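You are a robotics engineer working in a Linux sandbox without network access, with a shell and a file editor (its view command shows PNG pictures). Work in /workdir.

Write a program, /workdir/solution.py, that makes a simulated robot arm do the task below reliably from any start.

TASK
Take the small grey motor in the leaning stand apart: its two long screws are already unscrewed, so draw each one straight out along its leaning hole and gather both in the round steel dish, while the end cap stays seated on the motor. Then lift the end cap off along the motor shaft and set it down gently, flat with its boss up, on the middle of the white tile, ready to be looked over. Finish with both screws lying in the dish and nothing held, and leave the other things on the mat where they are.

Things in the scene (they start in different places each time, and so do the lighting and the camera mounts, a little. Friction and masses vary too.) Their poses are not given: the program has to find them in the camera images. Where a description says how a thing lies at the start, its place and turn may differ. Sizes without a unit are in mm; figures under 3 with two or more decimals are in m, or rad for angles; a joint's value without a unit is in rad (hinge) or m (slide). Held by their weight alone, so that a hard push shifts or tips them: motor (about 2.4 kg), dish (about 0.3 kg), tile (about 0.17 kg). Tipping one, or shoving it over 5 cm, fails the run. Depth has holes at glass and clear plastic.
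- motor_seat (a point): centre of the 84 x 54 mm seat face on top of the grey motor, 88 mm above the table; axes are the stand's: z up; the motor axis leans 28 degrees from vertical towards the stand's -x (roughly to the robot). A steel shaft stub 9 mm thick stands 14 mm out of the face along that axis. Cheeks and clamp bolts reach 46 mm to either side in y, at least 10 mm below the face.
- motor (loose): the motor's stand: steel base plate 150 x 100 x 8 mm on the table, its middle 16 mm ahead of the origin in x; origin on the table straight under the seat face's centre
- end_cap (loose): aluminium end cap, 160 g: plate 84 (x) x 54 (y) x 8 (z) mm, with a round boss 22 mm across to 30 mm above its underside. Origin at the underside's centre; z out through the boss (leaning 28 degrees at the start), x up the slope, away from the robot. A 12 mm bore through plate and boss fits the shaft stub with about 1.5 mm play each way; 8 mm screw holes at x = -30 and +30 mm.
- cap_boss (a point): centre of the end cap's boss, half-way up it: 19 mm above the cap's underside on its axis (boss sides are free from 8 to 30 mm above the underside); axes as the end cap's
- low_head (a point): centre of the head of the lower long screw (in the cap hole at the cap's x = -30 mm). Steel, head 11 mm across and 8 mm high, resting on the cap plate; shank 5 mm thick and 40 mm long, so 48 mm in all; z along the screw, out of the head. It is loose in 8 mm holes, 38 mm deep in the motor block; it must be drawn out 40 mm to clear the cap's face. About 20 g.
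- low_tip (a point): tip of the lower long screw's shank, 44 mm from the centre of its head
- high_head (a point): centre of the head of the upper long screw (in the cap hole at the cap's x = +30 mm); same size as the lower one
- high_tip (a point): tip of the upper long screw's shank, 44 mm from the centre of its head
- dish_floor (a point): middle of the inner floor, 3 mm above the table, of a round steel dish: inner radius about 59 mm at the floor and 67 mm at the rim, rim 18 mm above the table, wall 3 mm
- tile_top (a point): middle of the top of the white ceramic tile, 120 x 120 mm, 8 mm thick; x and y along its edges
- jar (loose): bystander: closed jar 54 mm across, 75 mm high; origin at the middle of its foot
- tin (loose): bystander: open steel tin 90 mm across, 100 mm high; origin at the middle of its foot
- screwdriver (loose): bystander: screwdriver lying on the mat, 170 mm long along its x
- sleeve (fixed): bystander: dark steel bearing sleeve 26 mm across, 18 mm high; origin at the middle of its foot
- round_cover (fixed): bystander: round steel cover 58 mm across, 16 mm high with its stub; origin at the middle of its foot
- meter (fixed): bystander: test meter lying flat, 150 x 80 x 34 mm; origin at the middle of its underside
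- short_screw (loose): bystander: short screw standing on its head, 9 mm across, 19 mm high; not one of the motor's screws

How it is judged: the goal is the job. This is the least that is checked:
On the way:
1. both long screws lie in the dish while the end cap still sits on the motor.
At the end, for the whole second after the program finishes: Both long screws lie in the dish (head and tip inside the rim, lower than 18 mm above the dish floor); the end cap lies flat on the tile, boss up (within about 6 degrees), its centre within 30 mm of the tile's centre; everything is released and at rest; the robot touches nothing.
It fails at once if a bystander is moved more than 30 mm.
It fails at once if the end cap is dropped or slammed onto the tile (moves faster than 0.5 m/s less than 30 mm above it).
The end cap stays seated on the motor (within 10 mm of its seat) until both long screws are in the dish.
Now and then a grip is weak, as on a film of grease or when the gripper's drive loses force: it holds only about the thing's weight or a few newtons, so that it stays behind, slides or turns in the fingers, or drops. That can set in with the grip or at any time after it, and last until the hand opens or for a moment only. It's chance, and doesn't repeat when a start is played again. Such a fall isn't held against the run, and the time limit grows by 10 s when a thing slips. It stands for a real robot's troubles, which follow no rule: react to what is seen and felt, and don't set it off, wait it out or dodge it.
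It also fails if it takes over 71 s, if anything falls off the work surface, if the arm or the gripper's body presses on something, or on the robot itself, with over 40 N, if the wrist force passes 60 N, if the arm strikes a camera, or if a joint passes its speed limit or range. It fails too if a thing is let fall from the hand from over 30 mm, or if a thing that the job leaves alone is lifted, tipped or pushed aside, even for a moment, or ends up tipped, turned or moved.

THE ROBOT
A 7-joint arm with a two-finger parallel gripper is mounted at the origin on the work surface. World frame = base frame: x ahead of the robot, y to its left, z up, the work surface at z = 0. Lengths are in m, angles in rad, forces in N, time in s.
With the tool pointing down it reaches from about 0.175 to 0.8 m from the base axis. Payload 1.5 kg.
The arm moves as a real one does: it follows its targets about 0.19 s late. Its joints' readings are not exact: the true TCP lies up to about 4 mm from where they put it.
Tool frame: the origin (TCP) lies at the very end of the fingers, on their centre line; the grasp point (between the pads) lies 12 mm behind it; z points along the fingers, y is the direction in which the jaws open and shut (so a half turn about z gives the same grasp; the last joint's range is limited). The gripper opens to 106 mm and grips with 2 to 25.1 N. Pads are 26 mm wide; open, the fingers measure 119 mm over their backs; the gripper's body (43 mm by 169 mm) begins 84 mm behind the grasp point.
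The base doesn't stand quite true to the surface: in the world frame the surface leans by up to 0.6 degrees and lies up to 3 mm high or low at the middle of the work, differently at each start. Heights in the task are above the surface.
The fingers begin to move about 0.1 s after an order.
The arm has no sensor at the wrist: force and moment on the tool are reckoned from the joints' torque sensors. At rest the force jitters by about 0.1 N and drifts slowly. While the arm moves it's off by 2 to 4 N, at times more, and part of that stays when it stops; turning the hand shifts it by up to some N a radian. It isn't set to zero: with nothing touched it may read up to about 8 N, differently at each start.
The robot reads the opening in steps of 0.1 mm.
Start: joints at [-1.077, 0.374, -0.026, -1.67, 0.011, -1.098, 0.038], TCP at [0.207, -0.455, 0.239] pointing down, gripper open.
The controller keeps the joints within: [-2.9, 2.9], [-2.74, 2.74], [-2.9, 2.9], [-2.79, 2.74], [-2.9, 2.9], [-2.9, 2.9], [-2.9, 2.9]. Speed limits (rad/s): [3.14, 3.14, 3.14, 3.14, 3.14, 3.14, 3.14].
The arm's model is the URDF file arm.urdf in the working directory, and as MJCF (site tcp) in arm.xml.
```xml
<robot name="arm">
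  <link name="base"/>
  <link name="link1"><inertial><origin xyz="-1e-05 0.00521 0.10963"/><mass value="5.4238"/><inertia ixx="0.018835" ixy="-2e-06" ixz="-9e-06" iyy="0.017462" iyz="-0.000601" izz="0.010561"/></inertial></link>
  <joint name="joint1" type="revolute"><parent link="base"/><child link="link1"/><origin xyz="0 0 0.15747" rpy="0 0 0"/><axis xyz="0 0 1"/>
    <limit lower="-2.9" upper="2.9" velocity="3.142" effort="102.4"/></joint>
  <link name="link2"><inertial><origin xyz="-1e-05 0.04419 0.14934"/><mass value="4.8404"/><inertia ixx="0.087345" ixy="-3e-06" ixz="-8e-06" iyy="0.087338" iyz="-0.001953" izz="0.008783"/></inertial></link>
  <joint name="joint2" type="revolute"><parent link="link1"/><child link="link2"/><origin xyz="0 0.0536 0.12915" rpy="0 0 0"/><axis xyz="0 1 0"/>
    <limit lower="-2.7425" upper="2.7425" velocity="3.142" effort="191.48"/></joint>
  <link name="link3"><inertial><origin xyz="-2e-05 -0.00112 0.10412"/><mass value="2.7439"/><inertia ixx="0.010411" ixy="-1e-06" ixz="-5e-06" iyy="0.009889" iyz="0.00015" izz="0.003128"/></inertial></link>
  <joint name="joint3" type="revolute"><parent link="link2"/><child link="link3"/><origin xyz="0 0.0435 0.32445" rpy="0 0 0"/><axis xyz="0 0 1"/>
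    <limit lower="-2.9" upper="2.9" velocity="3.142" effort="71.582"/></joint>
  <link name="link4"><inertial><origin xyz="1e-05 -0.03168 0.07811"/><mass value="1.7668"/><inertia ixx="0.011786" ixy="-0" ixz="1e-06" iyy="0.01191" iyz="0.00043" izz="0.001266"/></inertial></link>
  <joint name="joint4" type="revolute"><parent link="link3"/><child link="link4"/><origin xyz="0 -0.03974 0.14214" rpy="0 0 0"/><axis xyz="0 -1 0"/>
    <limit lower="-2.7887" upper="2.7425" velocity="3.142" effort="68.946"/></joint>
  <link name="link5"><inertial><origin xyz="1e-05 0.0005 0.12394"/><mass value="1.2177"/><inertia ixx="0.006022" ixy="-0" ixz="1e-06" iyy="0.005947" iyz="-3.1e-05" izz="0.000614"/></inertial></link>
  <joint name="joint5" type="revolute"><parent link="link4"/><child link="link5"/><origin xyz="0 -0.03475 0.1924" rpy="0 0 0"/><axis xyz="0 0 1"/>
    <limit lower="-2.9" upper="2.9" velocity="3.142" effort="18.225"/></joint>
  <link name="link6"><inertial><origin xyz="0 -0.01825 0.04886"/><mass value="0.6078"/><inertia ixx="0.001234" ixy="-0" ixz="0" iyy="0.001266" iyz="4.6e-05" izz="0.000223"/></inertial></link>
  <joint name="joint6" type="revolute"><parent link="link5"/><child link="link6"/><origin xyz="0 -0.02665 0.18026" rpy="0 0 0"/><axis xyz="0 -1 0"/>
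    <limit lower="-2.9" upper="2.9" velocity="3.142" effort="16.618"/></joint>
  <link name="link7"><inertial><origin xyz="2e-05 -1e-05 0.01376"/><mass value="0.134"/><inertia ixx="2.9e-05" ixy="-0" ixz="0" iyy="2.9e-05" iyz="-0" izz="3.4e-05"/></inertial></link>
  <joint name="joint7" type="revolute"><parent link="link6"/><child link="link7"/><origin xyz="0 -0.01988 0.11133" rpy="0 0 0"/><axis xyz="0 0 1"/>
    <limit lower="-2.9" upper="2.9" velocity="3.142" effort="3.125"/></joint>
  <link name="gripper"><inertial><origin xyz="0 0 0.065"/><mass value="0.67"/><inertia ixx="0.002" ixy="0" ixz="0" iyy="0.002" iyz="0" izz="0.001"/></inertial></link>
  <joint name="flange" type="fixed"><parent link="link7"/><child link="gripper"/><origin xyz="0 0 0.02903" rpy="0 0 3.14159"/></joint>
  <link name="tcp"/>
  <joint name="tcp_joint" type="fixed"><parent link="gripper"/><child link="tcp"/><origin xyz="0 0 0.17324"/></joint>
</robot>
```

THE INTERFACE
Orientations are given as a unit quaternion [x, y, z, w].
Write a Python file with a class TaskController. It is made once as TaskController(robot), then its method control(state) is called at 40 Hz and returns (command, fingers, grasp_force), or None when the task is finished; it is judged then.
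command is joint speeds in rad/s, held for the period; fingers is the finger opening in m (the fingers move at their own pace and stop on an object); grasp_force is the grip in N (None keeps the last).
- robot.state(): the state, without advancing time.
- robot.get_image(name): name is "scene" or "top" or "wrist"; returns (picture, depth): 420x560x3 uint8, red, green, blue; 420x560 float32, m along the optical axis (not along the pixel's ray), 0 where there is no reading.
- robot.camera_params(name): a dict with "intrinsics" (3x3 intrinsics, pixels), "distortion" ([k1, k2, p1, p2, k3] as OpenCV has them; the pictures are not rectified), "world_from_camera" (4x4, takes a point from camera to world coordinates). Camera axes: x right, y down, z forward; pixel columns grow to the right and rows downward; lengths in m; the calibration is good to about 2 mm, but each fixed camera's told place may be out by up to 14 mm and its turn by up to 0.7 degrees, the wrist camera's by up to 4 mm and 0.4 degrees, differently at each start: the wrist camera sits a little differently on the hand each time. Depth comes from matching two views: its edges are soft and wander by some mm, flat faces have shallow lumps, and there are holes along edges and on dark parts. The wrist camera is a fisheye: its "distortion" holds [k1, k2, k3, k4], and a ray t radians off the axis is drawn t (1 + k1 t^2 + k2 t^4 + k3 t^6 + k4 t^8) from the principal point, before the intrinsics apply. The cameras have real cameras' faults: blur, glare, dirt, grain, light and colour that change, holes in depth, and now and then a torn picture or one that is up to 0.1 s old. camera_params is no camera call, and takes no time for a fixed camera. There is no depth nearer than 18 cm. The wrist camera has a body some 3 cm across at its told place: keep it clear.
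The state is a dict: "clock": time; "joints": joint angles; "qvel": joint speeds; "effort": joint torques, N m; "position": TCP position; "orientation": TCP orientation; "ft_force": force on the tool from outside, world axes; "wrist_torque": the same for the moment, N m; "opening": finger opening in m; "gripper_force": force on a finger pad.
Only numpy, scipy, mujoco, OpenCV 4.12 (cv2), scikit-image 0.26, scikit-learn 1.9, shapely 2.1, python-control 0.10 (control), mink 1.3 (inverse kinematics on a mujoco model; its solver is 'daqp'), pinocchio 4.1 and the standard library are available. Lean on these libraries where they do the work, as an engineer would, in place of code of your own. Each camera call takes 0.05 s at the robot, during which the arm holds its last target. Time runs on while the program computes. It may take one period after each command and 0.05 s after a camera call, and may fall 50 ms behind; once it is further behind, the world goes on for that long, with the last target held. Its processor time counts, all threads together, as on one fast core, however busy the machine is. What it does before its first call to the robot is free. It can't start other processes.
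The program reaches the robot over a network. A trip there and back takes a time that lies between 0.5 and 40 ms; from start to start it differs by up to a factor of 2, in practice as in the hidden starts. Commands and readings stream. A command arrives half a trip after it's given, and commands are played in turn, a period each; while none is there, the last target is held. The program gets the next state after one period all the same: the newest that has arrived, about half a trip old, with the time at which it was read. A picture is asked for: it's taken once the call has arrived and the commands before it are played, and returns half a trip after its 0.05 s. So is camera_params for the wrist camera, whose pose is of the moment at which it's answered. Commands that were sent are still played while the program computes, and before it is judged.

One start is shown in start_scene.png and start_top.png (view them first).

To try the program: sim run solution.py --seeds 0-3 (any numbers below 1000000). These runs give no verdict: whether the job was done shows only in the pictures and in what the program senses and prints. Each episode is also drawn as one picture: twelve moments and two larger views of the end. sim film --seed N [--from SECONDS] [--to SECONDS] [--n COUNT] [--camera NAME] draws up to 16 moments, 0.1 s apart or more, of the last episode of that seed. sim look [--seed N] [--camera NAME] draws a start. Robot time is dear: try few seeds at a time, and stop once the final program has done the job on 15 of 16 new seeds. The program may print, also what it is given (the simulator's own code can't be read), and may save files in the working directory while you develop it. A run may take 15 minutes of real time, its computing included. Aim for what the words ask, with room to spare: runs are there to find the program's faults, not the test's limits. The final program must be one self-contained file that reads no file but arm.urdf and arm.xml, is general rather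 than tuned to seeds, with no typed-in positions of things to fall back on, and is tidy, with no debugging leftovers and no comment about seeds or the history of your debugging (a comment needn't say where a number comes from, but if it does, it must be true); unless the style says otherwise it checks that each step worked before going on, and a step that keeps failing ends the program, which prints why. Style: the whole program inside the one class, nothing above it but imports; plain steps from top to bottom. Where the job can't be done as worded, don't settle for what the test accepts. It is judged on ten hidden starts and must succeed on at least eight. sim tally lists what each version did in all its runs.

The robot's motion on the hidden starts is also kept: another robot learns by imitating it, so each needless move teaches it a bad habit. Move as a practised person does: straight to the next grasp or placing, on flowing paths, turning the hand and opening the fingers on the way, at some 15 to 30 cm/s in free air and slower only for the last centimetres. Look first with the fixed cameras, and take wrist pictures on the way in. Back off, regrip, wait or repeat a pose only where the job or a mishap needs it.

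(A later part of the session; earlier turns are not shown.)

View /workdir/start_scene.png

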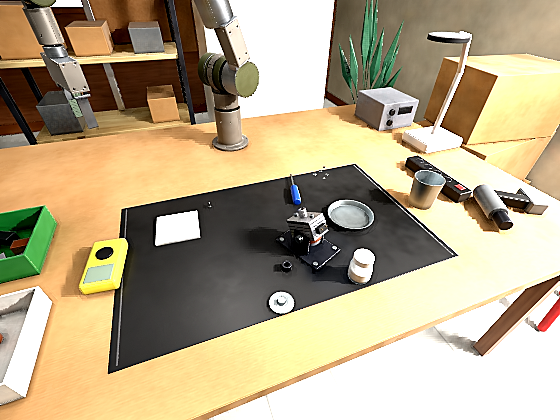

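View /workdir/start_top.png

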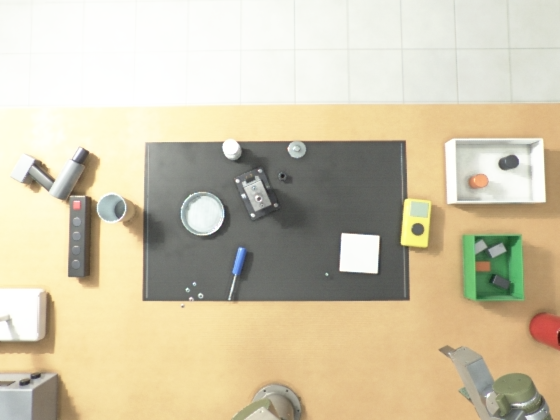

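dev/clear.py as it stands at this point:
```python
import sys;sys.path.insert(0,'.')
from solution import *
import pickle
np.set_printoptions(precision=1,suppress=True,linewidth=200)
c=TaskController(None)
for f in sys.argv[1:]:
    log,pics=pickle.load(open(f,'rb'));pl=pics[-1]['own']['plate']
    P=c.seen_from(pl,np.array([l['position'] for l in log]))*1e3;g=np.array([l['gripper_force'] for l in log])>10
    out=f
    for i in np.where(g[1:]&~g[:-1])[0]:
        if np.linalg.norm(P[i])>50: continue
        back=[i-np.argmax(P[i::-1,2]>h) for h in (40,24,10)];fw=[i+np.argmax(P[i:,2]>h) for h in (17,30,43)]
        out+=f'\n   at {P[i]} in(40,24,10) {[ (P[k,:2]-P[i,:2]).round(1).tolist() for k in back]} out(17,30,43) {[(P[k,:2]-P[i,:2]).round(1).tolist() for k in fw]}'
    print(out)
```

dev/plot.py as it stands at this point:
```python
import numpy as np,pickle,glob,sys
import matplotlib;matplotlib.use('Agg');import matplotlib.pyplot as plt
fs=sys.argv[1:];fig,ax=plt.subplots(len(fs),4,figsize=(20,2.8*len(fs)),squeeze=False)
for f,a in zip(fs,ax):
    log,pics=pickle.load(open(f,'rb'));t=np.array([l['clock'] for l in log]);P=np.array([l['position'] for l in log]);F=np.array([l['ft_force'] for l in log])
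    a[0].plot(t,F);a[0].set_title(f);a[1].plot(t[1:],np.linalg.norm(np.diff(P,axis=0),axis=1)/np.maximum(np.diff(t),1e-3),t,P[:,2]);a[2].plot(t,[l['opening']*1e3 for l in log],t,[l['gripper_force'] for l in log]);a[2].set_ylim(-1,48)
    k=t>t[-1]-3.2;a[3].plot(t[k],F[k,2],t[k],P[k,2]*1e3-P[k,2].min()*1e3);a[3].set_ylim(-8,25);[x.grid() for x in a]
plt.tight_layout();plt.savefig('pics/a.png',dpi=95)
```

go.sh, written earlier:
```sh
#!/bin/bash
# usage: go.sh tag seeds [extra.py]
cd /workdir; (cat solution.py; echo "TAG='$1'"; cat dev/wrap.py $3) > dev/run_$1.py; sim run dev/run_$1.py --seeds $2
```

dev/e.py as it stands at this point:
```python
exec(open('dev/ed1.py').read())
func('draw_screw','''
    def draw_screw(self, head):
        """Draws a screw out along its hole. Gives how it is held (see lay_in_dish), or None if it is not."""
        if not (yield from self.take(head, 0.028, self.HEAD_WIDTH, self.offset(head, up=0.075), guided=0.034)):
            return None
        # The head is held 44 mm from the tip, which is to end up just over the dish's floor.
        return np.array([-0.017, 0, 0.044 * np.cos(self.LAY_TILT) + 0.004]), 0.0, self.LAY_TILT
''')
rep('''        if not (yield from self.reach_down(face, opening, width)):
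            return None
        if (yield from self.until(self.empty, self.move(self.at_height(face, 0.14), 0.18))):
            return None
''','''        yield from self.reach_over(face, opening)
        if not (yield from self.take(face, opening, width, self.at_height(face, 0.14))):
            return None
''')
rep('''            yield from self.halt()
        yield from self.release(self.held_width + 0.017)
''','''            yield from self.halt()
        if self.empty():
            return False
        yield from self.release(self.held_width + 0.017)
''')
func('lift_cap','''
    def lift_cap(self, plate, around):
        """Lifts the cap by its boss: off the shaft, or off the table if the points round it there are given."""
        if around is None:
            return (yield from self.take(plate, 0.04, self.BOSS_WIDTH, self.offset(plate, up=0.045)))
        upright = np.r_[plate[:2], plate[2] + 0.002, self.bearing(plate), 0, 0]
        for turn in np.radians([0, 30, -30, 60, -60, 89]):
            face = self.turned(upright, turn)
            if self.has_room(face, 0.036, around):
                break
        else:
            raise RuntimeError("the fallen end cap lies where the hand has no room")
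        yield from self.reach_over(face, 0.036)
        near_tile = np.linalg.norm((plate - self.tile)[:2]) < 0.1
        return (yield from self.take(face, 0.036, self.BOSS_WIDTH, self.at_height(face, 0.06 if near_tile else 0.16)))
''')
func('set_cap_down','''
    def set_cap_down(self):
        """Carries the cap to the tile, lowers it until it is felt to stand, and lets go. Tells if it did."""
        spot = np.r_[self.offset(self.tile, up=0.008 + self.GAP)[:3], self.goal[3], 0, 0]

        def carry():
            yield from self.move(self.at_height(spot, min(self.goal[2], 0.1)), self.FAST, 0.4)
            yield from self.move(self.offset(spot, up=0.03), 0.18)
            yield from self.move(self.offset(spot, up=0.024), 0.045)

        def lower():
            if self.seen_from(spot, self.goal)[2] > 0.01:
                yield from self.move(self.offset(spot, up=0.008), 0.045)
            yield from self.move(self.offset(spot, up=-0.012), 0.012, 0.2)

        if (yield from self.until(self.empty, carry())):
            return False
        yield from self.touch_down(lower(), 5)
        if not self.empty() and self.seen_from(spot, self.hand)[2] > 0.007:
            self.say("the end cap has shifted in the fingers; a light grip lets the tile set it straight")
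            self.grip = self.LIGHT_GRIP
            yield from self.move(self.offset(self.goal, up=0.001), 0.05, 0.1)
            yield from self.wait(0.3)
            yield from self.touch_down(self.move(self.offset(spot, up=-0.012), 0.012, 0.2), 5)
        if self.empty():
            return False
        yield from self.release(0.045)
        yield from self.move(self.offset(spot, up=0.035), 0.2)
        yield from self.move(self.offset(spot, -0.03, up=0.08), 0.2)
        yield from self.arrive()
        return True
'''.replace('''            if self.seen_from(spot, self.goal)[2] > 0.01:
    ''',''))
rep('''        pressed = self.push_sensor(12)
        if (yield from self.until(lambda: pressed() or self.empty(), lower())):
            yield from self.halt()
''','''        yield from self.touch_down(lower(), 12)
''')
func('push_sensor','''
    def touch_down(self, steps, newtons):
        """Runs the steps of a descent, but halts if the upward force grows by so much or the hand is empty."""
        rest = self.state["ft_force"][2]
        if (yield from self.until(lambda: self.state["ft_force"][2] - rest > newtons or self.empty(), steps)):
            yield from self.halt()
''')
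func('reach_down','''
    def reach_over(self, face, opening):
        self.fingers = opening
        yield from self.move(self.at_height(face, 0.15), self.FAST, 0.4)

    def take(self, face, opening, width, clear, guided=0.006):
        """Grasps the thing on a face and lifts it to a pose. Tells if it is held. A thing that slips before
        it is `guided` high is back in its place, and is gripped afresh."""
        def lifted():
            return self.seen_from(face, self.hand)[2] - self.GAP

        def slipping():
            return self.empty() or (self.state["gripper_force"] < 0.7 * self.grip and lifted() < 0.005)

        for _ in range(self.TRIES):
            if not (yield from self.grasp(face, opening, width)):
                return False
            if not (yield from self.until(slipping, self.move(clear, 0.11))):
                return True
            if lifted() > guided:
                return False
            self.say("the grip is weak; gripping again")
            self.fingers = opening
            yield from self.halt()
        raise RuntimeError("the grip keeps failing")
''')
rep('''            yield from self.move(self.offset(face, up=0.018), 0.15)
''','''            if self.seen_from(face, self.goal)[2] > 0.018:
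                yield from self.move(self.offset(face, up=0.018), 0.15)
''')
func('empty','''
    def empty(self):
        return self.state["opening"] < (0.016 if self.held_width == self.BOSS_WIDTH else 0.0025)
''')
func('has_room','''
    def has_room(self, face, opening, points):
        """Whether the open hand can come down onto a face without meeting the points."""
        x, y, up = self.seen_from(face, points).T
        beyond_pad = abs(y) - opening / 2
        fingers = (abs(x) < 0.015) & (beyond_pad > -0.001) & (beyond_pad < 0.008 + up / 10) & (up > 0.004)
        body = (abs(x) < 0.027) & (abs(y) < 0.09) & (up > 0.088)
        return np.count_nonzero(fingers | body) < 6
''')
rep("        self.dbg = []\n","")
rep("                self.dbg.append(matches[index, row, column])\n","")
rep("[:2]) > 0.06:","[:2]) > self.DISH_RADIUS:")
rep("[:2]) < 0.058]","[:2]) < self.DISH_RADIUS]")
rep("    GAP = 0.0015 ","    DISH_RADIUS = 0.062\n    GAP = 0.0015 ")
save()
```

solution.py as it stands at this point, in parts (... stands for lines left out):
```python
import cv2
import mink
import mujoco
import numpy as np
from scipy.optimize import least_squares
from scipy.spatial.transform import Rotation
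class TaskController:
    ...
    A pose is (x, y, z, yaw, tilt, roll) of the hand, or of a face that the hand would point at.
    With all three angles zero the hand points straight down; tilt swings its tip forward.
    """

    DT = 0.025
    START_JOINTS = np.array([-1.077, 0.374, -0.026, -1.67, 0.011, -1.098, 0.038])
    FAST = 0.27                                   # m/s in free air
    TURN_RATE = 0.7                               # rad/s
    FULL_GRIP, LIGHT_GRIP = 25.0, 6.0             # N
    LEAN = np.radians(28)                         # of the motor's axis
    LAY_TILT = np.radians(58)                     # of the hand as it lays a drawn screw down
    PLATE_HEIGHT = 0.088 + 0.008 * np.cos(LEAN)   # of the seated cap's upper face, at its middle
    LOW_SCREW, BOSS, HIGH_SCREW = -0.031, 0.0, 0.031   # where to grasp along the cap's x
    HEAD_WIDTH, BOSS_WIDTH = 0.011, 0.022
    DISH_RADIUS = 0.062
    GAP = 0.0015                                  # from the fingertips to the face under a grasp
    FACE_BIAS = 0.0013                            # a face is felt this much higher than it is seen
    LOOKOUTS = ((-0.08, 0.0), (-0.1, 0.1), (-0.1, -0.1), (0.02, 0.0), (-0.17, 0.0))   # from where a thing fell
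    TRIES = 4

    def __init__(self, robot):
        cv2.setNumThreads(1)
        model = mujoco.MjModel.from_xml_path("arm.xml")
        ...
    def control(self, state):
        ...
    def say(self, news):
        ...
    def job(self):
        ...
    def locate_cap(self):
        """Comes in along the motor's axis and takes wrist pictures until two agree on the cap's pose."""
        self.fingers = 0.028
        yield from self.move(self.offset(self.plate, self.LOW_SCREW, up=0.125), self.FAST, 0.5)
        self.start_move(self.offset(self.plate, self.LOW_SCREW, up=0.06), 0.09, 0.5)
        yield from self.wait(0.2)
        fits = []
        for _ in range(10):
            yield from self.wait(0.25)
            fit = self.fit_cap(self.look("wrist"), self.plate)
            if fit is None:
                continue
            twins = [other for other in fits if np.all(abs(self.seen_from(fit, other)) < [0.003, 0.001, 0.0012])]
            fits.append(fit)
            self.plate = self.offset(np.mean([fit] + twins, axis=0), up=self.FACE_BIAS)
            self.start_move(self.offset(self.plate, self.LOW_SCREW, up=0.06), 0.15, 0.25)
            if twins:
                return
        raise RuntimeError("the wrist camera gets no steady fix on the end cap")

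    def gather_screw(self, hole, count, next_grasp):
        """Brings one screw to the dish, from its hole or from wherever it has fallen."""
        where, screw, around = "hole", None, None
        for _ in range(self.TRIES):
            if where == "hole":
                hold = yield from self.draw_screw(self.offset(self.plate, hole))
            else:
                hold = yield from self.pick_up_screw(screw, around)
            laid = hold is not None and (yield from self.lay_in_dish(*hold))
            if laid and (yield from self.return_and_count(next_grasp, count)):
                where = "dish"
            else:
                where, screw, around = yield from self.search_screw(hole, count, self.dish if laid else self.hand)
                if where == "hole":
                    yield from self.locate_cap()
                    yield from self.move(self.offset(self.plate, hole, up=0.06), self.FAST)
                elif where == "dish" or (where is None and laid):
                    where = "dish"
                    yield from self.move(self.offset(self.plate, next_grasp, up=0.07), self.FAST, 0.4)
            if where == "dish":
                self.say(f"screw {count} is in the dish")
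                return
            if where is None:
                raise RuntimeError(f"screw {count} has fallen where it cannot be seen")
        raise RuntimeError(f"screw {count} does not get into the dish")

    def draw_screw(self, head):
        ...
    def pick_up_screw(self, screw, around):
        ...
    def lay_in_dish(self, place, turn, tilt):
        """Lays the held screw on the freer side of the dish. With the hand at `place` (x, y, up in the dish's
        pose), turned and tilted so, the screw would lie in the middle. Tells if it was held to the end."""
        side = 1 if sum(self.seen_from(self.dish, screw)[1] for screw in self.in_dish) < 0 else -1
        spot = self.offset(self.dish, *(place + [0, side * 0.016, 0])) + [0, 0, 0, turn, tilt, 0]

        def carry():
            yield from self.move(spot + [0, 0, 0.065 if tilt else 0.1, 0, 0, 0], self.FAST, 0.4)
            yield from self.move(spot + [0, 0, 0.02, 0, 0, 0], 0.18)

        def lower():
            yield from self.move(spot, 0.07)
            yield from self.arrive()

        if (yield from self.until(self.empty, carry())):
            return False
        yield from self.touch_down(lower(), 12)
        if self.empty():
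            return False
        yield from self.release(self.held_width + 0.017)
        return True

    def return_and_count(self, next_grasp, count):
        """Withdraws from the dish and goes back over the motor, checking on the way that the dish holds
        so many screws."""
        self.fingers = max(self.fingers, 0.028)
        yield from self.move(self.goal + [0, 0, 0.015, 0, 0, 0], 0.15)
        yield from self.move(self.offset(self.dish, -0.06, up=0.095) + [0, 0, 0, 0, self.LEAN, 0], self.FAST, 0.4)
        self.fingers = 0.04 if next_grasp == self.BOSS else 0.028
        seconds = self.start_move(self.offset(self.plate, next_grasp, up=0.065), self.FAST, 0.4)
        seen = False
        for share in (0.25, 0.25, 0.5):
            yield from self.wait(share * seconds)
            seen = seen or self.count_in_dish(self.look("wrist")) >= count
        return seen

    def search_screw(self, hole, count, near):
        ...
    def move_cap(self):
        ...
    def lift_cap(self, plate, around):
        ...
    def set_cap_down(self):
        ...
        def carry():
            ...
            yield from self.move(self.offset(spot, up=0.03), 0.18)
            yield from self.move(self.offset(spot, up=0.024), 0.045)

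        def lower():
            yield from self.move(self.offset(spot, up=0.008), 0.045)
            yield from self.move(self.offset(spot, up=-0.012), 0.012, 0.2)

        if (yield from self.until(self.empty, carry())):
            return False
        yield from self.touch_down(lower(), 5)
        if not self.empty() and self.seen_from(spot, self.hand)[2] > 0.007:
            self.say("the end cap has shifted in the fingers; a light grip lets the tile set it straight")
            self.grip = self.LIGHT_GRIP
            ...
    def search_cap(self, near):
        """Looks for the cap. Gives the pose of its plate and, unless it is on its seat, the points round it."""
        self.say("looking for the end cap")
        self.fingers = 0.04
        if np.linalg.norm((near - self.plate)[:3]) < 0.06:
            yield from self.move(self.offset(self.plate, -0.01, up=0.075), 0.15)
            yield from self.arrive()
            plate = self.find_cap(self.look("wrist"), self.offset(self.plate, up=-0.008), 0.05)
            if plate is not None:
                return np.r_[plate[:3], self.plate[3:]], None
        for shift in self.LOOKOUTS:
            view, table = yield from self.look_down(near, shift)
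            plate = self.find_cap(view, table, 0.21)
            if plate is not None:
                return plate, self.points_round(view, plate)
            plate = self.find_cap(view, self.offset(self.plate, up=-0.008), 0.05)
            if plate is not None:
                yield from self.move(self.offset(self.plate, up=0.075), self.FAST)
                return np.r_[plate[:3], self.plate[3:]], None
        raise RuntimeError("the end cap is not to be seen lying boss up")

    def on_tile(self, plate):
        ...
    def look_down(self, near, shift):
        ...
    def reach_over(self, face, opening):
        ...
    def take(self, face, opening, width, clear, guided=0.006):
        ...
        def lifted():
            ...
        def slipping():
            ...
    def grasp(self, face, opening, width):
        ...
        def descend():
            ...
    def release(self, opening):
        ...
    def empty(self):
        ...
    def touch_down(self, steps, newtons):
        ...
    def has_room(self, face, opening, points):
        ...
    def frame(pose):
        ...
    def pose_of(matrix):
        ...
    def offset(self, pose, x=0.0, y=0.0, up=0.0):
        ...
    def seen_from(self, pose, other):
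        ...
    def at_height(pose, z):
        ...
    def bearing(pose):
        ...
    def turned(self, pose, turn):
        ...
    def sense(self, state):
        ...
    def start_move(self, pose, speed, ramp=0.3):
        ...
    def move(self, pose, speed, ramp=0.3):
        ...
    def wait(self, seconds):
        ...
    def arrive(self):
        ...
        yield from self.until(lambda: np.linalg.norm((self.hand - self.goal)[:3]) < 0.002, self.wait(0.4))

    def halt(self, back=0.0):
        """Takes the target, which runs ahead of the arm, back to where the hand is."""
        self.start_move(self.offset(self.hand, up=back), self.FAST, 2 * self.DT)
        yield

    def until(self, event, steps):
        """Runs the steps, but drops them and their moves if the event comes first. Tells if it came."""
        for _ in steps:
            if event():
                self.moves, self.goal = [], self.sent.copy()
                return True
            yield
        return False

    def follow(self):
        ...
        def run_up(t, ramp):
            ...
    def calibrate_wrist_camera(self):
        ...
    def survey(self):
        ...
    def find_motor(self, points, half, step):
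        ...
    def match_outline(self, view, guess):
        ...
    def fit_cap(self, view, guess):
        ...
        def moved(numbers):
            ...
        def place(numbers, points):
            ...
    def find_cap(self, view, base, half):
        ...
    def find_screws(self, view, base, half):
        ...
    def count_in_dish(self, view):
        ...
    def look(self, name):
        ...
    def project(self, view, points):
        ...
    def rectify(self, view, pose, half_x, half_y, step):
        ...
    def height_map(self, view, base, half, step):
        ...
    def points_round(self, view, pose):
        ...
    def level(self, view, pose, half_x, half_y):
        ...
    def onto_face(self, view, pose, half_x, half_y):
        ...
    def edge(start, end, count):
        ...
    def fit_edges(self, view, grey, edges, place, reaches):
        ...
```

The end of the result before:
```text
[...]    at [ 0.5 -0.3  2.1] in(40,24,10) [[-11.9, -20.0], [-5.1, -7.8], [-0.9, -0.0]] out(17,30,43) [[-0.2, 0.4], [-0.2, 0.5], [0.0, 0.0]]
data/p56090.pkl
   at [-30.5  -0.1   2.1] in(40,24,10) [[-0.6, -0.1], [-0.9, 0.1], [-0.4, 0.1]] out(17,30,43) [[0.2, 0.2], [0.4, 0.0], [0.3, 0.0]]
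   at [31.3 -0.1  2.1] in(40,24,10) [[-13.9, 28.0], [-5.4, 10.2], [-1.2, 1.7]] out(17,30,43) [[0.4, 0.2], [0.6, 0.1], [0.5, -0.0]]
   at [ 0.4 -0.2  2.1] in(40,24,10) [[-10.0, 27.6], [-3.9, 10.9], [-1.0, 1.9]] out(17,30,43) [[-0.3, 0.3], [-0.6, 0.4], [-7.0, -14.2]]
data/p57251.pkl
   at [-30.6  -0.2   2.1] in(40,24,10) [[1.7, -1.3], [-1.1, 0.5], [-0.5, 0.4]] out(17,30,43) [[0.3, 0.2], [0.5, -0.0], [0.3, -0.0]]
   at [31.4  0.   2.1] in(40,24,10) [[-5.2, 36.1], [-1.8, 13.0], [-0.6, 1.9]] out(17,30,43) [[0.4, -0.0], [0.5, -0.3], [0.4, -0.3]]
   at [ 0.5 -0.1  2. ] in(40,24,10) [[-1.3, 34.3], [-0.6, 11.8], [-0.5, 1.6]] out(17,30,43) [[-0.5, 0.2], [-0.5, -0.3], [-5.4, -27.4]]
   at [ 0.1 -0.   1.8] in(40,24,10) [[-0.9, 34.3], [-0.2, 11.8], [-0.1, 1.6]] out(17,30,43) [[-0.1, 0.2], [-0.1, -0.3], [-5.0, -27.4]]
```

```bash
cd /workdir; cat > dev/e.py <<'E'
exec(open('dev/ed1.py').read())
rep("    FACE_BIAS =","    HOVER = 0.092                                 # over the cap: a move from the side ends well above the boss\n    FACE_BIAS =")
rep("TURN_RATE = 0.7 ","TURN_RATE = 0.85")
rep("next_grasp, up=0.065)","next_grasp, up=self.HOVER)")
rep("next_grasp, up=0.07)","next_grasp, up=self.HOVER)")
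rep("hole, up=0.06), self.FAST)","hole, up=self.HOVER), self.FAST)")
rep("self.offset(self.plate, up=0.075), self.FAST)","self.offset(self.plate, up=self.HOVER), self.FAST)")
rep("""        self.fingers = max(self.fingers, 0.028)
        yield from self.move(self.goal + [0, 0, 0.015, 0, 0, 0], 0.15)
""","")
rep("self.offset(self.dish, -0.06, up=0.095)","self.offset(self.dish, -0.06, up=0.1)")
rep("up=0.06), 0.09, 0.5)","up=0.05), 0.1, 0.5)")
rep("up=0.06), 0.15, 0.25)","up=0.05), 0.15, 0.25)")
rep("self.move(self.offset(face, up=0.018), 0.15)","self.move(self.offset(face, up=0.018), 0.16)")
rep("self.offset(spot, up=0.008), 0.045)","self.offset(spot, up=0.01), 0.045)")
rep("[2] > 0.007:","[2] > 0.0075:")
rep("        for share in (0.25, 0.25, 0.5):","        for share in (0.3, 0.25, 0.45):")
save()
E
python dev/e.py
cat dev/verb.py > dev/shift.py; cat >> dev/shift.py <<'E'
    def lay_in_dish(s,*a):
        s.at=s.state['clock']+np.random.default_rng().uniform(.5,.9);s.n=0
        r=yield from super().lay_in_dish(*a);s.at=None;return r
    def set_cap_down(s):
        if not hasattr(s,'once'): s.once=1;s.at=s.state['clock']+np.random.default_rng().uniform(.2,.7);s.n=0
        r=yield from super().set_cap_down();s.at=None;return r
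    def touch_down(s,*a):
        s.look('wrist');yield from super().touch_down(*a)
    def meddle(s,out):
        if getattr(s,'at',None) and s.state['clock']>s.at:
            s.n+=1
            if s.held_width>.02:
                if s.n<=2: return out[0],.0225,out[2]
                if s.n<=4: return out[0],0,2.
            elif s.n<=12: return out[0],.0105,2.
        return out
E
dev/go.sh s 20-23 dev/shift.py | grep -v "printed"; python dev/clear.py data/s5*.pkl
```

```text
seed 20: ran (26.67 s, 0.07 s of it while the program computed)
  peaks (forces smoothed over 0.04 s; joint_speed as a share of its limit): {'wrist_N': 6.63, 'joint_speed': 0.6}
      2.6 s     fit [597.8 -11.5  89.8   5.5]
      2.9 s     fit [593.  -18.3  92.6   4.3]
      3.2 s     fit [594.8 -18.3  93.5   4.1]
      8.1 s     screws half 0.066 [[-6.0, -18.0, 7.0, 0.0]]
      8.7 s  screw 1 is in the dish
     14.0 s     screws half 0.066 [[0.0, -16.0, 3.0, 0.0], [0.0, 16.0, 3.0, 0.0]]
     14.6 s  screw 2 is in the dish
     17.1 s  looking for the end cap
     18.2 s     cap half 0.21 [ -0.8 207.1   3.9   0.3  -9.3]
     24.1 s     halt 0.0 z 21.1 tile 16.7 dish 29.5
     25.4 s     cap half 0.06 [ 1.1  2.9  7.  -0.3 -0.4]
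     25.4 s  the end cap lies on the tile
    key 55531
seed 21: ran (25.32 s, 0.14 s of it while the program computed)
  peaks (forces smoothed over 0.04 s; joint_speed as a share of its limit): {'wrist_N': 2.36, 'joint_speed': 0.67}
      2.8 s     fit [589.   -9.8  93.7 -13.2]
      3.1 s     fit [588.  -10.1  94.3 -14. ]
      8.2 s     screws half 0.066 [[0.0, -16.0, 5.0, 0.0]]
      8.9 s  screw 1 is in the dish
     14.4 s     screws half 0.066 [[0.0, -16.0, 6.0, 0.0], [0.0, 16.0, 6.0, 0.0]]
     15.1 s  screw 2 is in the dish
     17.6 s  looking for the end cap
     18.8 s     cap half 0.21 None
     18.8 s     cap half 0.05 None
     19.9 s     cap half 0.21 None
     19.9 s     cap half 0.05 None
     21.2 s     cap half 0.21 None
     21.2 s     cap half 0.05 None
     22.5 s     cap half 0.21 None
     22.5 s     cap half 0.05 None
     23.9 s     cap half 0.21 None
     23.9 s     cap half 0.05 None
     23.9 s  giving up: the end cap is not to be seen lying boss up
    key 57295
seed 22: ran (25.1 s, 0.13 s of it while the program computed)
  peaks (forces smoothed over 0.04 s; joint_speed as a share of its limit): {'wrist_N': 2.39, 'joint_speed': 0.67}
      2.7 s     fit [614.1 -21.9  89.9   3.1]
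      3.0 s     fit [613.5 -21.8  89.8   2.7]
      8.2 s     screws half 0.066 [[0.0, -16.0, -1.0, 0.0]]
      8.9 s  screw 1 is in the dish
     14.3 s     screws half 0.066 [[-2.0, 16.0, -1.0, 0.0], [0.0, -16.0, -1.0, 0.0]]
     15.0 s  screw 2 is in the dish
     17.4 s  looking for the end cap
     18.6 s     cap half 0.21 None
     18.6 s     cap half 0.05 None
     19.7 s     cap half 0.21 None
     19.7 s     cap half 0.05 None
     21.0 s     cap half 0.21 None
     21.0 s     cap half 0.05 None
     22.3 s     cap half 0.21 None
     22.3 s     cap half 0.05 None
     23.7 s     cap half 0.21 None
     23.7 s     cap half 0.05 None
     23.7 s  giving up: the end cap is not to be seen lying boss up
    key 53437
seed 23: ran (28.32 s, 0.07 s of it while the program computed)
  peaks (forces smoothed over 0.04 s; joint_speed as a share of its limit): {'wrist_N': 4.12, 'joint_speed': 0.65}
      3.0 s     fit None
      3.3 s     fit [667.5  14.8  94.1 -20.1]
      3.6 s     fit [669.8  14.1  94.5 -20.5]
      8.6 s     screws half 0.066 [[0.0, -16.0, 4.0, 0.0]]
      9.4 s  screw 1 is in the dish
     14.8 s     screws half 0.066 [[-2.0, -16.0, 5.0, 0.0], [-4.0, 16.0, 5.0, 0.0]]
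     15.5 s  screw 2 is in the dish
     18.3 s  looking for the end cap
     19.9 s     cap half 0.21 [  2.2 153.3  -0.1  -0.6  -1. ]
     25.8 s     halt 0.0 z 19.8 tile 17.9 dish 30.7
     27.0 s     cap half 0.06 [ 0.6  1.8  7.6 -0.5 -0.5]
     27.0 s  the end cap lies on the tile
    key 54697
seed 20 drawn, picture: /workdir/pics/film_56_20.png
seed 21 drawn, picture: /workdir/pics/film_56_21.png
seed 22 drawn, picture: /workdir/pics/film_56_22.png
seed 23 drawn, picture: /workdir/pics/film_56_23.png
4 run
data/s53437.pkl
   at [-30.5   0.1   2.1] in(40,24,10) [[0.0, 0.1], [-0.7, -0.2], [-0.4, -0.1]] out(17,30,43) [[0.2, -0.0], [0.4, 0.1], [0.3, 0.1]]
   at [31.3  0.   2.1] in(40,24,10) [[-11.9, -15.9], [-6.1, -7.3], [-1.5, -1.5]] out(17,30,43) [[0.4, 0.7], [0.6, 0.5], [0.4, 0.3]]
   at [ 0.4 -0.   2.1] in(40,24,10) [[-11.1, -18.4], [-5.8, -8.7], [-1.6, -1.7]] out(17,30,43) [[-0.2, 0.4], [-0.7, 1.1], [-8.2, 14.5]]
data/s54697.pkl
   at [-30.5  -0.2   2.2] in(40,24,10) [[0.1, 0.2], [-0.8, 0.4], [-0.4, 0.5]] out(17,30,43) [[0.1, 0.1], [0.3, -0.2], [0.2, -0.2]]
   at [31.4 -0.   2.2] in(40,24,10) [[-9.4, 15.9], [-4.5, 5.7], [-1.4, 1.5]] out(17,30,43) [[0.1, -0.1], [0.4, -0.3], [0.3, -0.3]]
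   at [ 0.6 -0.3  2.1] in(40,24,10) [[-8.3, 17.9], [-4.6, 7.7], [-1.3, 1.8]] out(17,30,43) [[-0.5, 0.2], [-1.1, 0.4], [-6.8, -5.1]]
data/s55531.pkl
   at [-30.6   0.1   2.1] in(40,24,10) [[-0.7, -0.3], [-1.4, -0.4], [-0.8, -0.3]] out(17,30,43) [[0.3, -0.0], [0.5, 0.1], [0.4, 0.1]]
   at [31.4 -0.1  2.1] in(40,24,10) [[-11.0, 16.9], [-5.0, 7.2], [-1.3, 1.3]] out(17,30,43) [[0.3, 0.3], [0.6, 0.3], [0.4, 0.3]]
   at [0.4 0.  2. ] in(40,24,10) [[-9.6, 19.2], [-3.9, 7.0], [-0.9, 1.1]] out(17,30,43) [[-0.3, -0.0], [-0.4, 0.0], [-7.7, -14.4]]
data/s57295.pkl
   at [-30.6  -0.2   2.1] in(40,24,10) [[-0.6, -0.1], [-1.4, 0.4], [-0.7, 0.4]] out(17,30,43) [[0.3, 0.2], [0.4, -0.0], [0.3, -0.0]]
   at [31.4  0.1  2.1] in(40,24,10) [[-9.1, 17.7], [-4.0, 5.6], [-1.3, 1.1]] out(17,30,43) [[0.3, -0.0], [0.5, -0.3], [0.4, -0.3]]
   at [ 0.5 -0.2  2. ] in(40,24,10) [[-7.5, 19.7], [-3.4, 7.4], [-1.1, 1.0]] out(17,30,43) [[-0.2, 0.1], [-0.7, 0.2], [-8.2, -13.6]]
```

```bash
cd /workdir; python - <<'E'
import sys;sys.path.insert(0,'.')
from solution import *
import pickle
np.set_printoptions(precision=1,suppress=True,linewidth=200)
c=TaskController(None)
log,pics=pickle.load(open('data/s53437.pkl','rb'));pl=pics[-1]['own']['plate']
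for l in log[::2]:
    if 8.5<l['clock']<10.3: print(round(l['clock'],2),c.seen_from(pl,l['cmd'])*1e3,c.seen_from(pl,l['position'])*1e3,np.degrees(l['cmd'][3:5]-pl[3:5]),(l['q']-l['joints'])*1e3,l['qvel'])
E
```

```text
8.54 [ -57.  -121.8   87.6] [ -92.5 -166.6   86.2] [11.1  0. ] [-151.3  -19.7   50.6   63.7   -3.2  -83.4  -37.2] [-0.7 -0.1  0.2  0.2 -0.  -0.4 -0.2]
8.59 [ -49.1 -110.8   88. ] [ -84.9 -156.    86.6] [10.1  0. ] [-147.2  -15.6   48.1   68.    -1.9  -83.1  -36. ] [-0.7 -0.1  0.2  0.3 -0.  -0.4 -0.2]
8.64 [-41.2 -99.9  88.4] [ -77.3 -145.2   87. ] [9.1 0. ] [-142.1  -11.6   44.8   72.3   -0.8  -83.1  -34.4] [-0.7 -0.1  0.2  0.3  0.  -0.4 -0.2]
8.69 [-33.3 -89.   88.8] [ -69.6 -134.4   87.4] [8.1 0. ] [-136.3   -7.5   40.9   76.7    0.4  -83.2  -32.5] [-0.7 -0.1  0.2  0.3  0.  -0.4 -0.2]
8.74 [-25.4 -78.   89.2] [ -61.9 -123.6   87.8] [7.1 0. ] [-129.9   -3.4   36.6   81.1    1.6  -83.3  -30.4] [-0.7 -0.1  0.2  0.3  0.  -0.4 -0.2]
8.79 [-17.5 -67.1  89.6] [ -54.1 -112.7   88.2] [6.1 0. ] [-123.3    0.7   32.1   85.5    2.7  -83.4  -28. ] [-0.6 -0.   0.2  0.3  0.  -0.4 -0.1]
8.84 [ -9.6 -56.2  90. ] [ -46.3 -101.9   88.6] [5.1 0. ] [-116.5    4.7   27.4   89.7    2.9  -83.5  -25.4] [-0.6 -0.   0.1  0.3  0.  -0.4 -0.1]
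8.89 [ -1.7 -45.2  90.4] [-38.5 -91.   88.9] [4.1 0. ] [-109.6    8.6   22.8   94.     2.9  -83.6  -22.6] [-0.6  0.   0.1  0.4  0.  -0.4 -0.1]
8.94 [ -1.6 -45.1  90.2] [-30.7 -80.1  89.3] [4.1 0. ] [-82.1   8.8  16.5  75.4   2.2 -64.4 -17.1] [-0.5  0.   0.1  0.4  0.  -0.4 -0.1]
8.99 [ -1.2 -44.5  89.3] [-22.6 -69.2  90.1] [4. 0.] [-57.7  11.   11.9  57.5   1.6 -45.5 -12.5] [-0.5  0.   0.1  0.4  0.  -0.3 -0.1]
9.04 [ -0.1 -43.1  86.9] [-15.2 -59.6  90.8] [3.9 0. ] [-39.5  16.3   9.2  44.4   1.2 -30.   -9.1] [-0.3  0.   0.   0.3  0.  -0.2 -0.1]
9.09 [  1.7 -40.6  82.9] [-11.1 -53.2  91. ] [3.7 0. ] [-29.6  25.2   6.7  39.7   0.3 -15.9  -6.9] [-0.2  0.   0.   0.2  0.  -0.2 -0.1]
9.14 [  4.1 -37.2  77.6] [ -8.3 -49.4  90.4] [3.4 0. ] [-25.7  36.4   3.9  40.2  -0.6  -3.9  -5.4] [-0.1  0.1  0.   0.2  0.  -0.1 -0. ]
9.19 [  6.9 -33.3  71.4] [ -5.2 -46.8  88.7] [3. 0.] [-24.9  47.3   1.2  42.7  -1.2   4.1  -4.3] [-0.1  0.1  0.   0.2  0.  -0.  -0. ]
9.24 [  9.8 -29.4  65. ] [ -2.3 -44.3  85.9] [2.7 0. ] [-24.9  55.7  -0.7  45.5  -1.7   9.5  -3.3] [-0.1  0.2  0.   0.2 -0.   0.  -0. ]
9.29 [ 12.6 -25.4  58.7] [  0.2 -41.4  81.9] [2.3 0. ] [-24.9  61.1  -2.   48.   -2.3  13.5  -2.4] [-0.1  0.2 -0.   0.2  0.   0.  -0. ]
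9.34 [ 15.5 -21.5  52.4] [  2.6 -38.1  76.9] [1.9 0. ] [-24.4  64.1  -3.1  50.2  -2.8  15.4  -1.6] [-0.1  0.3 -0.   0.2  0.   0.1 -0. ]
9.39 [ 18.3 -17.5  46. ] [  5.5 -34.9  71.2] [1.6 0. ] [-23.8  65.6  -4.4  51.9  -3.3  15.5  -0.9] [-0.1  0.3  0.   0.2 -0.   0.1 -0. ]
9.44 [ 21.2 -13.5  39.7] [  8.5 -31.6  65.2] [1.2 0. ] [-23.2  66.4  -5.6  53.2  -3.6  15.   -0.2] [-0.1  0.3 -0.   0.2 -0.   0.1 -0. ]
9.49 [24.1 -9.6 33.4] [ 11.4 -27.7  59.1] [0.9 0. ] [-22.3  66.7  -6.1  54.5  -3.4  14.2   0.5] [-0.1  0.3 -0.   0.2 -0.   0.1 -0. ]
9.54 [26.7 -6.  27.3] [ 14.1 -23.6  52.9] [0.5 0. ] [-21.   66.   -6.1  55.   -3.3  13.3   1. ] [-0.1  0.3 -0.   0.2 -0.   0.1 -0. ]
9.59 [28.8 -3.1 21.8] [ 16.8 -19.7  46.6] [0.3 0. ] [-18.9  63.6  -6.1  53.4  -3.2  12.9   1.5] [-0.1  0.3 -0.   0.3 -0.   0.1  0. ]
9.64 [30.1 -1.2 17.1] [ 19.5 -15.8  40.3] [0.1 0. ] [-15.8  58.8  -5.9  48.7  -3.   13.    2. ] [-0.1  0.3 -0.   0.3 -0.   0.1  0. ]
9.69 [30.8 -0.3 13.4] [ 22.  -12.2  34.1] [0. 0.] [-12.   51.9  -5.4  41.5  -2.8  13.5   2.3] [-0.1  0.3 -0.   0.2 -0.   0.1  0. ]
9.74 [31.  -0.  10.5] [24.2 -8.8 28.3] [0. 0.] [-8.  43.9 -4.5 33.  -2.4 14.   2.2] [-0.1  0.3 -0.   0.2 -0.   0.1  0. ]
9.79 [31. -0.  8.] [26.1 -5.9 23.2] [0. 0.] [-4.7 36.7 -3.5 25.3 -1.9 14.4  1.9] [-0.   0.2 -0.   0.2 -0.   0.1  0. ]
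9.84 [31.   0.   5.6] [27.6 -3.8 18.8] [0. 0.] [-2.3 31.4 -2.7 19.5 -1.6 14.5  1.6] [-0.   0.2 -0.   0.1 -0.   0.1  0. ]
9.89 [31.   0.   3.5] [28.7 -2.5 15.2] [0. 0.] [-1.  27.1 -2.2 15.3 -1.4 13.9  1.4] [-0.   0.2 -0.   0.1 -0.   0.1  0. ]
9.94 [31.   0.   2.2] [29.5 -1.7 12.1] [0. 0.] [-0.4 22.7 -1.7 11.9 -1.1 12.4  1.2] [-0.   0.1 -0.   0.1 -0.   0.1  0. ]
9.99 [31.   0.   1.6] [30.1 -1.3  9.3] [0. 0.] [-0.3 17.7 -1.3  8.7 -0.9 10.   1. ] [ 0.   0.1 -0.   0.1 -0.   0.1  0. ]
10.04 [31.   0.   1.5] [30.4 -1.   7. ] [0. 0.] [-0.3 12.5 -0.9  6.  -0.8  7.4  0.9] [ 0.   0.1 -0.   0.  -0.   0.   0. ]
10.09 [31.   0.   1.5] [30.5 -0.7  5.1] [0. 0.] [-0.3  8.3 -0.5  3.9 -0.6  5.2  0.7] [ 0.   0.1 -0.   0.  -0.   0.   0. ]
10.14 [31.   0.   1.5] [30.7 -0.4  3.9] [0. 0.] [-0.3  5.3 -0.2  2.5 -0.4  3.5  0.6] [-0.  0. -0.  0. -0.  0.  0.]
10.19 [31.   0.   1.5] [30.9 -0.2  3.1] [0. 0.] [-0.3  3.5  0.1  1.5 -0.3  2.4  0.5] [ 0.  0. -0.  0. -0.  0.  0.]
10.24 [31.   0.   1.5] [31.1 -0.1  2.6] [0. 0.] [-0.4  2.5  0.2  0.8 -0.2  1.6  0.4] [ 0.  0. -0.  0. -0.  0.  0.]
10.29 [31.   0.   1.5] [31.3 -0.1  2.4] [0. 0.] [-0.4  1.8  0.3  0.3 -0.1  1.1  0.4] [ 0.  0. -0.  0. -0.  0.  0.]
```

```bash
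cd /workdir; cat > dev/e.py <<'E'
exec(open('dev/ed1.py').read())
func('wait','''
    def wait(self, seconds, or_until=lambda: False):
        for _ in range(round(seconds / self.DT)):
            if or_until():
                return
            yield
''')
s,n=re.subn(r'self\.until\((lambda: .*), self\.wait\(([\d.]+)\)\)',r'self.wait(\2, or_until=\1)',s);print(n)
s=s.replace("self.until(","self.guard(").replace("def until(","def guard(")
rep("HOVER = 0.092 ","HOVER = 0.08  ")
save()
E
python dev/e.py; grep -n "guard(\|or_until" solution.py
python - <<'E'
s=open('/workdir/dev/shift.py').read()
s=s.replace("if s.n<=2: return out[0],.0225,out[2]\n                if s.n<=4: return out[0],0,2.","if s.n<=s.k: return out[0],.0211,2.")
s=s.replace("s.once=1;","s.once=1;s.k=np.random.default_rng().integers(1,6);s.say(f'k {s.k}');").replace("uniform(.2,.7)","uniform(.75,.85)")
s=s.replace("s.n<=12: return out[0],.0105,2.","s.n<=12: return out[0],.0108,2.")
open('/workdir/dev/shift.py','w').write(s)
E
rm data/s5*; dev/go.sh s 20-23 dev/shift.py | grep -v "printed\| fit "; python dev/clear.py data/s5*.pkl;  python dev/plot.py data/s5*.pkl
```

View /workdir/pics/a.png

```text
4
167:        if (yield from self.guard(self.empty, carry())):
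247:        if (yield from self.guard(self.empty, carry())):
316:            if not (yield from self.guard(slipping, self.move(clear, 0.11))):
334:        yield from self.wait(0.4, or_until=lambda: self.state["opening"] > width + 0.004)
335:        if (yield from self.guard(lambda: self.state["gripper_force"] > 1, descend())):
343:        yield from self.wait(0.4, or_until=lambda: self.state["gripper_force"] > 15 or self.empty())
348:        yield from self.wait(0.5, or_until=lambda: self.state["opening"] > opening - 0.008)
356:        if (yield from self.guard(lambda: self.state["ft_force"][2] - rest > newtons or self.empty(), steps)):
424:    def wait(self, seconds, or_until=lambda: False):
426:            if or_until():
433:        yield from self.wait(0.4, or_until=lambda: np.linalg.norm((self.hand - self.goal)[:3]) < 0.002)
440:    def guard(self, event, steps):
seed 20: ran (23.17 s, 0.07 s of it while the program computed)
  peaks (forces smoothed over 0.04 s; joint_speed as a share of its limit): {'wrist_N': 9.06, 'joint_speed': 0.6}
      4.2 s  the grip is weak; gripping again
      4.2 s     halt 0.0 z 80.8 tile 15.8 dish 28.6
      8.6 s     screws half 0.066 [[-0.0, -16.0, 3.0, 0.0]]
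      9.2 s  screw 1 is in the dish
     10.8 s  the grip is weak; gripping again
     10.8 s     halt 0.0 z 110.0 tile 15.8 dish 28.6
     15.3 s     screws half 0.066 [[-2.0, -16.0, 4.0, 0.0], [-2.0, 16.0, 4.0, 0.0]]
     15.9 s  screw 2 is in the dish
     17.6 s  k 3
     20.6 s     halt 0.0 z 15.9 tile 15.8 dish 28.6
     21.9 s     cap half 0.06 [-1.1  1.1  8.4 -0.1 -0.5]
     21.9 s  the end cap lies on the tile
    key 55531
seed 21: ran (22.17 s, 0.07 s of it while the program computed)
  peaks (forces smoothed over 0.04 s; joint_speed as a share of its limit): {'wrist_N': 7.21, 'joint_speed': 0.67}
      8.0 s     screws half 0.066 [[0.0, -16.0, 5.0, 0.0]]
      8.8 s  screw 1 is in the dish
     14.1 s     screws half 0.066 [[-2.0, -16.0, 6.0, 0.0], [-2.0, 16.0, 6.0, 0.0]]
     14.8 s  screw 2 is in the dish
     16.5 s  k 5
     19.6 s     halt 0.0 z 18.6 tile 17.5 dish 30.3
     20.9 s     cap half 0.06 [ 0.8  1.3  8.7 -1.1 -0.4]
     20.9 s  the end cap lies on the tile
    key 57295
seed 22: ran (21.7 s, 0.07 s of it while the program computed)
  peaks (forces smoothed over 0.04 s; joint_speed as a share of its limit): {'wrist_N': 7.21, 'joint_speed': 0.66}
      8.1 s     screws half 0.066 [[-2.0, -16.0, -1.0, 0.0]]
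      8.9 s  screw 1 is in the dish
     14.2 s     screws half 0.066 [[-2.0, -16.0, -1.0, 0.0], [-2.0, 16.0, -1.0, 0.0]]
     14.9 s  screw 2 is in the dish
     16.6 s  k 2
     19.2 s     halt 0.0 z 16.5 tile 13.3 dish 26.1
     20.4 s     cap half 0.06 [ 1.2  0.7 10.7 -0.3 -0.1]
     20.4 s  the end cap lies on the tile
    key 53437
seed 23: ran (22.87 s, 0.07 s of it while the program computed)
  peaks (forces smoothed over 0.04 s; joint_speed as a share of its limit): {'wrist_N': 7.52, 'joint_speed': 0.65}
      8.6 s     screws half 0.066 [[0.0, -16.0, 4.0, 0.0]]
      9.3 s  screw 1 is in the dish
     14.8 s     screws half 0.066 [[-2.0, -16.0, 5.0, 0.0], [-2.0, 16.0, 5.0, 0.0]]
     15.5 s  screw 2 is in the dish
     17.2 s  k 3
     20.3 s     halt 0.0 z 18.0 tile 17.9 dish 30.7
     21.6 s     cap half 0.06 [ 0.6  0.2  7.6 -0.6 -0.3]
     21.6 s  the end cap lies on the tile
    key 54697
seed 20 drawn, picture: /workdir/pics/film_60_20.png
seed 21 drawn, picture: /workdir/pics/film_60_21.png
seed 22 drawn, picture: /workdir/pics/film_60_22.png
seed 23 drawn, picture: /workdir/pics/film_60_23.png
4 run
data/s53437.pkl
   at [-30.4   0.1   2.1] in(40,24,10) [[0.2, -0.1], [-0.7, -0.4], [-0.7, -0.3]] out(17,30,43) [[0.1, -0.0], [0.3, 0.1], [0.2, 0.1]]
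   at [31.2  0.1  2.2] in(40,24,10) [[-6.1, -2.1], [-5.5, -0.4], [-2.1, 0.2]] out(17,30,43) [[0.5, 0.1], [0.8, 0.1], [0.6, 0.2]]
   at [0.3 0.  2.1] in(40,24,10) [[-4.8, -2.8], [-4.5, -0.9], [-1.8, 0.1]] out(17,30,43) [[-0.2, 0.0], [-0.4, 0.5], [-8.0, 14.2]]
data/s54697.pkl
   at [-30.5  -0.2   2.2] in(40,24,10) [[0.3, -0.1], [-0.6, 0.2], [-0.3, 0.5]] out(17,30,43) [[0.1, 0.1], [0.3, -0.2], [0.2, -0.2]]
   at [31.4 -0.2  2.2] in(40,24,10) [[-3.7, 2.7], [-2.3, 2.1], [-0.8, 1.0]] out(17,30,43) [[0.1, 0.1], [0.4, -0.2], [0.3, -0.2]]
   at [ 0.5 -0.4  2.2] in(40,24,10) [[-4.1, 3.2], [-2.4, 2.6], [-0.9, 1.3]] out(17,30,43) [[-0.4, 0.3], [-0.9, 0.4], [-6.7, -5.0]]
data/s55531.pkl
   at [-30.6   0.1   2.1] in(40,24,10) [[-0.8, -0.2], [-1.8, -0.5], [-1.7, -0.3]] out(17,30,43) [[0.2, -0.0], [0.4, 0.1], [0.3, 0.2]]
   at [-31.    0.    1.7] in(40,24,10) [[-0.3, -0.2], [-1.3, -0.5], [-1.3, -0.3]] out(17,30,43) [[0.6, 0.0], [0.9, 0.1], [0.8, 0.2]]
   at [31.4  0.1  2.1] in(40,24,10) [[-2.9, 2.8], [-2.7, 0.3], [-1.4, 0.2]] out(17,30,43) [[0.4, -0.1], [0.6, 0.0], [0.4, 0.1]]
   at [31.   0.3  1.8] in(40,24,10) [[-2.6, 2.6], [-2.3, 0.1], [-1.1, 0.1]] out(17,30,43) [[0.8, -0.2], [0.9, -0.1], [0.8, -0.0]]
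   at [0.4 0.1 2.1] in(40,24,10) [[-1.7, 1.8], [-1.7, 0.0], [-1.1, -0.1]] out(17,30,43) [[-0.3, -0.1], [-0.5, -0.1], [-7.6, -14.5]]
data/s57295.pkl
   at [-30.6  -0.2   2.1] in(40,24,10) [[-1.2, 0.3], [-1.7, 0.5], [-0.9, 0.6]] out(17,30,43) [[0.3, 0.3], [0.4, 0.0], [0.3, -0.0]]
   at [31.4 -0.1  2.2] in(40,24,10) [[-4.0, 3.2], [-3.1, 1.9], [-1.2, 0.9]] out(17,30,43) [[0.4, 0.1], [0.6, -0.1], [0.4, -0.1]]
   at [ 0.5 -0.3  2.1] in(40,24,10) [[-2.8, 3.0], [-2.3, 1.9], [-0.9, 1.1]] out(17,30,43) [[-0.2, 0.2], [-0.7, 0.4], [-8.2, -13.5]]
```

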